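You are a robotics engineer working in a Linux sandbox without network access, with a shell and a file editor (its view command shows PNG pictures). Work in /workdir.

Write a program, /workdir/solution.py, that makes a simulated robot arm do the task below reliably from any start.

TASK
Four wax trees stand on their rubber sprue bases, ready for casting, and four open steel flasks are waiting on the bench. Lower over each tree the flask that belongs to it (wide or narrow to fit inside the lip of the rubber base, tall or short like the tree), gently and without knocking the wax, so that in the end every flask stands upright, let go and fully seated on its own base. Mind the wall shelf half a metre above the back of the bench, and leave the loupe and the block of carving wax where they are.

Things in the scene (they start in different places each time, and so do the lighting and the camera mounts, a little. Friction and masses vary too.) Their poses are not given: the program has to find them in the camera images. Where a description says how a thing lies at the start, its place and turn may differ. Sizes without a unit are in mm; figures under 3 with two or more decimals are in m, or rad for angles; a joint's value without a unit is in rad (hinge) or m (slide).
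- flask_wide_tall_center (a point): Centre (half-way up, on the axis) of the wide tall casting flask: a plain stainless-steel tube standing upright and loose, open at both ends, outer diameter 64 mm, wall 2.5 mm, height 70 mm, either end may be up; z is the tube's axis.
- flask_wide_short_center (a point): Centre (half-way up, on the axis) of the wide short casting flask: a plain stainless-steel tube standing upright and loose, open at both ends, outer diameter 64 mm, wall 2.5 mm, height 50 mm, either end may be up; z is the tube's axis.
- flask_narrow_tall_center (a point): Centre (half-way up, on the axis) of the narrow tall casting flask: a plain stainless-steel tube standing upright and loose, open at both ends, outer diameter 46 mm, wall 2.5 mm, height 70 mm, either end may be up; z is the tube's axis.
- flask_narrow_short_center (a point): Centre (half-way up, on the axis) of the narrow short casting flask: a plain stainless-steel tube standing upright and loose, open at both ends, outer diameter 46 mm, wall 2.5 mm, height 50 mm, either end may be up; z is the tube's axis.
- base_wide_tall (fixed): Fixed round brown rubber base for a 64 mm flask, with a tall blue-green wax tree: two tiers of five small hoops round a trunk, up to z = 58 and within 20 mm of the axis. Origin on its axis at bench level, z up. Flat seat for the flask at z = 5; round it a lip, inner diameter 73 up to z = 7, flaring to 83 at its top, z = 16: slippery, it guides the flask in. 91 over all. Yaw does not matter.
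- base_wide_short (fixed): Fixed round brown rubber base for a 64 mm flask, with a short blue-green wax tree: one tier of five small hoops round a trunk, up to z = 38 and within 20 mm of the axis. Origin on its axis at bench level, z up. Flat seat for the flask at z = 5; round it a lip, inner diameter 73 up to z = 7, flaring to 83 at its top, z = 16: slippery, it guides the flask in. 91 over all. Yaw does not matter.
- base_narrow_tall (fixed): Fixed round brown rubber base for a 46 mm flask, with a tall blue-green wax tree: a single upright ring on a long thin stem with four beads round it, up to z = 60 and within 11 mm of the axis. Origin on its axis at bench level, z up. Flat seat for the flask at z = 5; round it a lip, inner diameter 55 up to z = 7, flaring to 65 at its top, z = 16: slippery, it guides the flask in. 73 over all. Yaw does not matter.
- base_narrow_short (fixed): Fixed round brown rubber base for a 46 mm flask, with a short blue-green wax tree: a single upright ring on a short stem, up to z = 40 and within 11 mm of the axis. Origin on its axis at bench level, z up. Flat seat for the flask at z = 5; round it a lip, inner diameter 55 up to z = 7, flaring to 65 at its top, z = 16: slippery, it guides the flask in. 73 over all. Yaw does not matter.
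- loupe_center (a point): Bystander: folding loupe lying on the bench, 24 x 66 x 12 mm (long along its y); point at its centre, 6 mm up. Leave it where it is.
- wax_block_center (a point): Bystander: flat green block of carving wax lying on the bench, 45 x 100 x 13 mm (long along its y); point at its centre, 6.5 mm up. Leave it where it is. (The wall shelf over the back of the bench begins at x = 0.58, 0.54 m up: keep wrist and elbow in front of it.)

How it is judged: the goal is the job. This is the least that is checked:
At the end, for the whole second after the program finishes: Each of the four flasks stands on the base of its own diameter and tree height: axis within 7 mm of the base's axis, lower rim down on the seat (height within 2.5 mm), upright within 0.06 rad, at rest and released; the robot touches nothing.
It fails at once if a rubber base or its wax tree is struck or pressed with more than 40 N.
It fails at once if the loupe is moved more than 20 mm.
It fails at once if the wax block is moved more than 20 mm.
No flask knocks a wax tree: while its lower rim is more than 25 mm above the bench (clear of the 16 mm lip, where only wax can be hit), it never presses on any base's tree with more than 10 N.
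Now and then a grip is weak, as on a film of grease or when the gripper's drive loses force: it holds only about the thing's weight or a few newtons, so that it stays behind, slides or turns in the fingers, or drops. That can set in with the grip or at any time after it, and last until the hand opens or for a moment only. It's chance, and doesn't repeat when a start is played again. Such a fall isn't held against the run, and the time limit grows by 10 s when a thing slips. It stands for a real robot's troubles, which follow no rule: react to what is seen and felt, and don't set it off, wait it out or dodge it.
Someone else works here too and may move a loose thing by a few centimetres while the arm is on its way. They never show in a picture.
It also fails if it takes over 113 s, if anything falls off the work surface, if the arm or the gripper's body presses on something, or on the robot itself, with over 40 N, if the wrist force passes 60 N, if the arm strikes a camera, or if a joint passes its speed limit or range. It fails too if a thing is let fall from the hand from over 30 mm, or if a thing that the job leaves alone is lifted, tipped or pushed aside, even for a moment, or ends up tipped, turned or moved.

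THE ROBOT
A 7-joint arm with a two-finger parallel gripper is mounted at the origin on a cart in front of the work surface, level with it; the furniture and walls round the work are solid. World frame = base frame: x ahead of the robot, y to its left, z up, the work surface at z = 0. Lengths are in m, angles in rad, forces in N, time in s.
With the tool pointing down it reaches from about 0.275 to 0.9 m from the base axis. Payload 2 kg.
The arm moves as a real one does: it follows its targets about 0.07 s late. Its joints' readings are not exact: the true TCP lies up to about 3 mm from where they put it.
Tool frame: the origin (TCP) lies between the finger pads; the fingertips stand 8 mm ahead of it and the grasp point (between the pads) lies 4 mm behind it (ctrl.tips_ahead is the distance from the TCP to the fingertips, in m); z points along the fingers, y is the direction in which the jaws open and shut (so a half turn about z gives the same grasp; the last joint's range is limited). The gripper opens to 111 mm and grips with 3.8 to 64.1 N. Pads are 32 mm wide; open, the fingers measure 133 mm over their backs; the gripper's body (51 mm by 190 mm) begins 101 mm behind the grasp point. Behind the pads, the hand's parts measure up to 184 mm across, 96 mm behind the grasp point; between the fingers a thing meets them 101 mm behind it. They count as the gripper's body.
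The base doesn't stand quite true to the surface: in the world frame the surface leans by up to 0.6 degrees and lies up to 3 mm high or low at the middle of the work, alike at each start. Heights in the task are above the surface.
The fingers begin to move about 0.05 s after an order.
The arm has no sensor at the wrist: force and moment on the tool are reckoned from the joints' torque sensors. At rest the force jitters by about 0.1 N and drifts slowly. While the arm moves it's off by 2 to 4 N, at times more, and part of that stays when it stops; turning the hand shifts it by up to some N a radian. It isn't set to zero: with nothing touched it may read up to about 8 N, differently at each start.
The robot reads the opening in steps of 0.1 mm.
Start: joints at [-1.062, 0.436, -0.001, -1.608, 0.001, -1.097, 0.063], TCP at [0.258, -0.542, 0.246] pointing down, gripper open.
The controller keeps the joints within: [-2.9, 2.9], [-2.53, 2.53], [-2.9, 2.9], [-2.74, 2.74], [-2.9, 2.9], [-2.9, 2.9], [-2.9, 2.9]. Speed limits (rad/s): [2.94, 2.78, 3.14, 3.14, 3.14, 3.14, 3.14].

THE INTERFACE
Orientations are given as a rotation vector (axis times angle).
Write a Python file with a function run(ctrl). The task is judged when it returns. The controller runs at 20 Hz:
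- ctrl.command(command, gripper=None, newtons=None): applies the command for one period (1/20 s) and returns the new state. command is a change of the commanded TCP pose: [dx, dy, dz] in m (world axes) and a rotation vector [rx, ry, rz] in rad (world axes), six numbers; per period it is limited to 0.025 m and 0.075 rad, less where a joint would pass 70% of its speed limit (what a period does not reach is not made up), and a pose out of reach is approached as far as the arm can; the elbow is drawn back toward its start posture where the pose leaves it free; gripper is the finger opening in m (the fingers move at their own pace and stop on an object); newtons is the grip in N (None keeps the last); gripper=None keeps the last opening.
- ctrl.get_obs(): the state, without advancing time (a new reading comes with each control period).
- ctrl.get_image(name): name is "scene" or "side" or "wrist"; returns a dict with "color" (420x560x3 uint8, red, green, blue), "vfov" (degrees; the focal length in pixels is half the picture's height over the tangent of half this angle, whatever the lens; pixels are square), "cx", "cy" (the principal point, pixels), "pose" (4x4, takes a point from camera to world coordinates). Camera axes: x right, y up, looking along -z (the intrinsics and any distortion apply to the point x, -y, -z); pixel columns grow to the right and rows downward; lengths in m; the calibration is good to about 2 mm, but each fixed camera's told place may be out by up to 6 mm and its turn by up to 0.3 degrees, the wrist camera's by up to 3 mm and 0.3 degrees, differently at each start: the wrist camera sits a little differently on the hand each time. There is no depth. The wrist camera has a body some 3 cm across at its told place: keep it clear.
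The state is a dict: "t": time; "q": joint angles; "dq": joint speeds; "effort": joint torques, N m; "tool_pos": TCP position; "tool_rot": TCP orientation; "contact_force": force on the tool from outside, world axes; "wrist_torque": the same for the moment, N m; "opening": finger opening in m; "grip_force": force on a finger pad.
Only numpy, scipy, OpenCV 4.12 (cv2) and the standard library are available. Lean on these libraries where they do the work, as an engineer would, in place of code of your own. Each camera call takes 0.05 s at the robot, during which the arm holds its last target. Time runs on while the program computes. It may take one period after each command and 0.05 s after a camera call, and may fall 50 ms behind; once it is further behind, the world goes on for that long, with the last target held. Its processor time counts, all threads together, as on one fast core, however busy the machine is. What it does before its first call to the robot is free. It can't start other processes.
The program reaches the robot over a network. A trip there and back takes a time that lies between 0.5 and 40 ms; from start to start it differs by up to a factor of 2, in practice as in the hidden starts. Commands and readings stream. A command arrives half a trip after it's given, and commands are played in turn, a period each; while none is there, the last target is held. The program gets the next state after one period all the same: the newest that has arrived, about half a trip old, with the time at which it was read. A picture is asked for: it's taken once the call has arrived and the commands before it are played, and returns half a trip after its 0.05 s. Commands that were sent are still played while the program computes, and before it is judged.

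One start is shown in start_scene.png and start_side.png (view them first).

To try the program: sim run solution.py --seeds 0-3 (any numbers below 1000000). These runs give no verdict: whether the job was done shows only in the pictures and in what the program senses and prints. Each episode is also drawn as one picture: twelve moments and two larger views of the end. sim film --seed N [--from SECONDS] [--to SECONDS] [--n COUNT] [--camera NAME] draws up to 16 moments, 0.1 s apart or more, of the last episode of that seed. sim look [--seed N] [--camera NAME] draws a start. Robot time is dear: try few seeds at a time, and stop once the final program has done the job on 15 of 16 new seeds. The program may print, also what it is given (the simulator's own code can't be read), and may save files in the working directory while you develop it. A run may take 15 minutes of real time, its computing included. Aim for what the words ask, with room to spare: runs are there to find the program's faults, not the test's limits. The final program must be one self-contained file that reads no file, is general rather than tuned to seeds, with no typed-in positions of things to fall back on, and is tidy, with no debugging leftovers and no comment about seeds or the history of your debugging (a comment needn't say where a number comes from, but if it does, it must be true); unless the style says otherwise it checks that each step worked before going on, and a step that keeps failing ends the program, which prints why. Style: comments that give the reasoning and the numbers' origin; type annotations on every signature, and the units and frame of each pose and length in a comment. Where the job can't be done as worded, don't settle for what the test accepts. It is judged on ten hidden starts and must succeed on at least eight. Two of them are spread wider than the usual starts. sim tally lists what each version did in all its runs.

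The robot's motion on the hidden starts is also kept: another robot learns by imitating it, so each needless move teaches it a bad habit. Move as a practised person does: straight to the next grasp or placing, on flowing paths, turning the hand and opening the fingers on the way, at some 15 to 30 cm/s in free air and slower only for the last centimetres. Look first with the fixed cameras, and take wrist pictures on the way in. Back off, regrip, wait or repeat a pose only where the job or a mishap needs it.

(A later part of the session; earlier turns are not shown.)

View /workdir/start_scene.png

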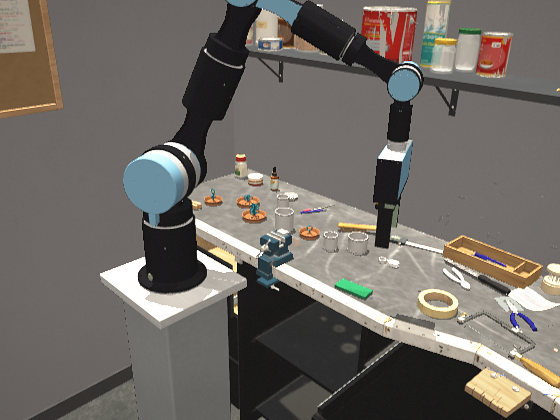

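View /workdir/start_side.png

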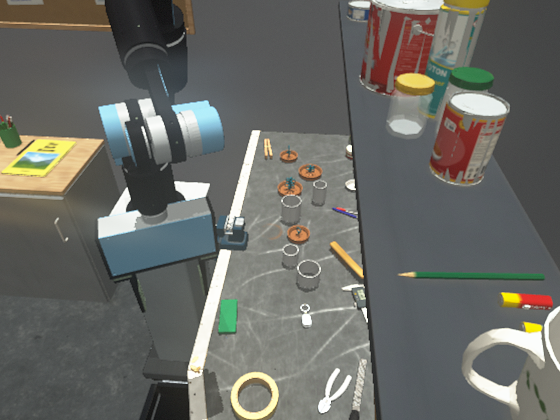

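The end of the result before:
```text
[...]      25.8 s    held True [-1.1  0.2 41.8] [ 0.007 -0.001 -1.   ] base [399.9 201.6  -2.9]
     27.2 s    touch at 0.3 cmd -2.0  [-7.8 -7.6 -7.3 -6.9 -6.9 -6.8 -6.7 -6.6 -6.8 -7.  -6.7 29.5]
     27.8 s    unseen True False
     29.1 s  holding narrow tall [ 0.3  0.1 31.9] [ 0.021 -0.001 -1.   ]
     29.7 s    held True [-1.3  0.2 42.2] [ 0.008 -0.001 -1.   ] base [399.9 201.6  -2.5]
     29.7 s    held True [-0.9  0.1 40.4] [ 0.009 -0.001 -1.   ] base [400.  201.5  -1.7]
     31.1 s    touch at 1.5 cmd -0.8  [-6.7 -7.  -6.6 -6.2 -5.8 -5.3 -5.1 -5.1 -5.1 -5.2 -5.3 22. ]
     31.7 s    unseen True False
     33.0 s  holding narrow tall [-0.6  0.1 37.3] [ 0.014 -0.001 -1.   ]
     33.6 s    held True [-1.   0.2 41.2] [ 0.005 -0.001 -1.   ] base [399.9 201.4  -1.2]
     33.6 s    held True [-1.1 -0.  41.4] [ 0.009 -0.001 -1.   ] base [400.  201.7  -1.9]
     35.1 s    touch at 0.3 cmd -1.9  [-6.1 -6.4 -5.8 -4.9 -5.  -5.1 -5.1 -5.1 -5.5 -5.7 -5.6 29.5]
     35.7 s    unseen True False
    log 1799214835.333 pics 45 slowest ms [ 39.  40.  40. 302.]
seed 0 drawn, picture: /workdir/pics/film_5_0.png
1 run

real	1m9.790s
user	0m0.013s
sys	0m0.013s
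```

```bash
cd /workdir; cat > show.py <<'E'
import sys,glob,pickle,cv2,numpy as np
f=[g for g in sorted(glob.glob('data/r*.pkl')) if sys.argv[1] in g][-1]
log,ims=pickle.load(open(f,'rb'))
t0,t1=float(sys.argv[2]),float(sys.argv[3])
I=[]
for i in ims:
    if i['name']=='wrist' and t0<=i['before']['t']<=t1:
        a=i['color'][:330,:,::-1].copy();cv2.putText(a,f"{i['before']['t']:.2f}",(5,322),0,.6,(0,255,255),2);I.append(a)
I=I[:12]
while len(I)%3: I.append(I[0]*0)
cv2.imwrite('m0.png',np.vstack([np.hstack(I[j:j+3]) for j in range(0,len(I),3)]))
if len(sys.argv)>4:
  np.set_printoptions(precision=1,suppress=True,linewidth=200)
  for c,g,o,dt in log:
    if float(sys.argv[4])<=o['t']<=float(sys.argv[5]): print(f"{o['t']:.2f}",c[:3]*20000,o['tool_pos']*1000,o['contact_force'],f"{o['opening']*1000:.1f} {o['grip_force']:.1f}")
E
python3 show.py 835.333 0 10.2 6.2 8.4
```

View /workdir/m0.png

```text
6.22 [-23.4  95.9   0. ] [399.7 191.9 132.7] [-4.   1.5 -7.3] 46.2 16.0
6.33 [-11.1  56.7  -1.3] [397.7 200.1 132.4] [-4.2  2.5 -7.1] 46.2 16.0
6.38 [ 7.1 22.  -9.2] [397.8 200.9 132.3] [-3.9  2.2 -7.2] 46.2 16.0
6.42 [ 11.9   2.3 -24.1] [398.6 201.  132.1] [-4.1  2.3 -6.7] 46.2 16.0
6.47 [  3.   -0.9 -44.6] [399.7 200.5 131.4] [-4.2  2.3 -6. ] 46.2 16.0
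6.53 [  0.   -0.  -68.7] [400.9 200.1 129.8] [-4.6  1.4 -6.3] 46.2 16.0
6.58 [  0.   0. -94.] [402.  200.1 127. ] [-4.   2.2 -5.7] 46.2 16.0
6.62 [   0.     0.  -118.2] [402.6 200.3 122.7] [-4.2  2.2 -5.3] 46.2 16.0
6.67 [   0.     0.  -138.7] [402.4 200.5 117. ] [-4.3  2.9 -5.5] 46.2 16.0
6.72 [   0.     0.  -153.6] [401.9 200.5 110. ] [-3.8  2.9 -6.2] 46.2 16.0
6.78 [   0.     0.  -161.4] [401.5 200.6 102.2] [-4.9  2.5 -6.4] 46.2 16.0
6.83 [   0.    0. -162.] [401.2 200.5  93.9] [-4.6  2.4 -6.7] 46.2 16.0
6.88 [   0.     0.  -155.6] [401.  200.4  85.4] [-4.8  3.1 -6.8] 46.2 16.0
6.92 [   0.    0. -142.] [400.7 200.2  77.1] [-4.6  2.8 -6.2] 46.2 16.0
6.97 [   0.     0.  -122.4] [400.4 200.1  69.4] [-4.9  2.4 -6.4] 46.2 16.0
7.03 [  0.    0.  -98.8] [400.1 199.9  62.6] [-4.6  1.5 -7.9] 46.2 16.0
7.08 [  0.    0.  -73.4] [399.8 199.7  56.9] [-4.7  2.1 -7.2] 46.2 16.0
7.12 [  0.    0.  -50.7] [399.6 199.7  52.8] [-5.   2.4 -6.8] 46.2 16.0
7.17 [  0.    0.  -40.4] [399.7 199.9  50.1] [-4.8  2.5 -6.7] 46.2 16.0
7.22 [  0.    0.  -29.4] [400.  200.3  48.5] [-4.4  2.6 -6.7] 46.2 16.0
7.28 [  0.    0.  -20.2] [400.4 200.7  47.7] [-4.   2.6 -6.8] 46.2 16.0
7.33 [  0.   0. -18.] [400.7 201.   47.2] [-4.1  2.1 -6.7] 46.2 16.0
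7.38 [  0.   0. -18.] [400.9 201.2  46.7] [-4.1  2.1 -6.6] 46.2 16.0
7.42 [  0.   0. -18.] [401.  201.4  46.2] [-4.2  2.  -6.8] 46.2 16.0
7.47 [  0.   0. -18.] [401.  201.4  45.4] [-3.7  1.8 -6.8] 46.2 16.0
7.53 [  0.   0. -18.] [400.9 201.4  44.4] [-3.5  2.1 -6.6] 46.2 16.0
7.58 [  0.   0. -18.] [400.8 201.4  43.3] [-3.5  2.4 -6.7] 46.2 16.0
7.62 [  0.   0. -18.] [400.9 201.3  42.5] [-6.9  4.4 28.9] 46.2 16.0
7.67 [0. 0. 0.] [401.  201.3  42.1] [-8.4  3.2 27.9] 46.2 16.0
7.72 [0. 0. 0.] [401.1 201.4  41.5] [-2.6  3.  -4.8] 52.6 0.0
7.78 [0. 0. 0.] [400.9 201.4  41. ] [-2.6  3.3 -5.4] 62.1 0.0
7.83 [0.  0.  3.1] [400.6 201.3  40.7] [-2.8  2.9 -5.5] 65.9 0.0
7.88 [ 0.   0.  21.3] [400.3 201.1  40.6] [-2.7  2.9 -5.6] 67.2 0.0
7.92 [ 0.   0.  54.8] [399.9 200.8  40.9] [-2.7  2.7 -6.3] 67.7 0.0
7.97 [ 0.   0.  98.2] [399.  200.3  42.2] [-3.3  2.3 -6.8] 68.0 0.0
8.03 [  0.    0.  144.7] [398.4 199.9  45.7] [-3.5  2.5 -7.3] 68.0 0.0
8.07 [  0.    0.  186.8] [398.1 199.7  51.8] [-3.2  2.8 -7.4] 68.0 0.0
8.12 [  0.    0.  217.8] [398.3 199.7  60.6] [-3.9  2.6 -6.8] 68.0 0.0
8.18 [  0.    0.  232.9] [398.6 199.9  71.4] [-4.3  2.1 -6.6] 68.0 0.0
8.22 [  0.    0.  229.5] [399.1 200.2  83.6] [-5.   1.9 -5.3] 68.0 0.0
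8.38 [  0.9  -0.3 208.2] [403.1 202.9 105.7] [-3.7  2.  -5.4] 68.0 0.0
```

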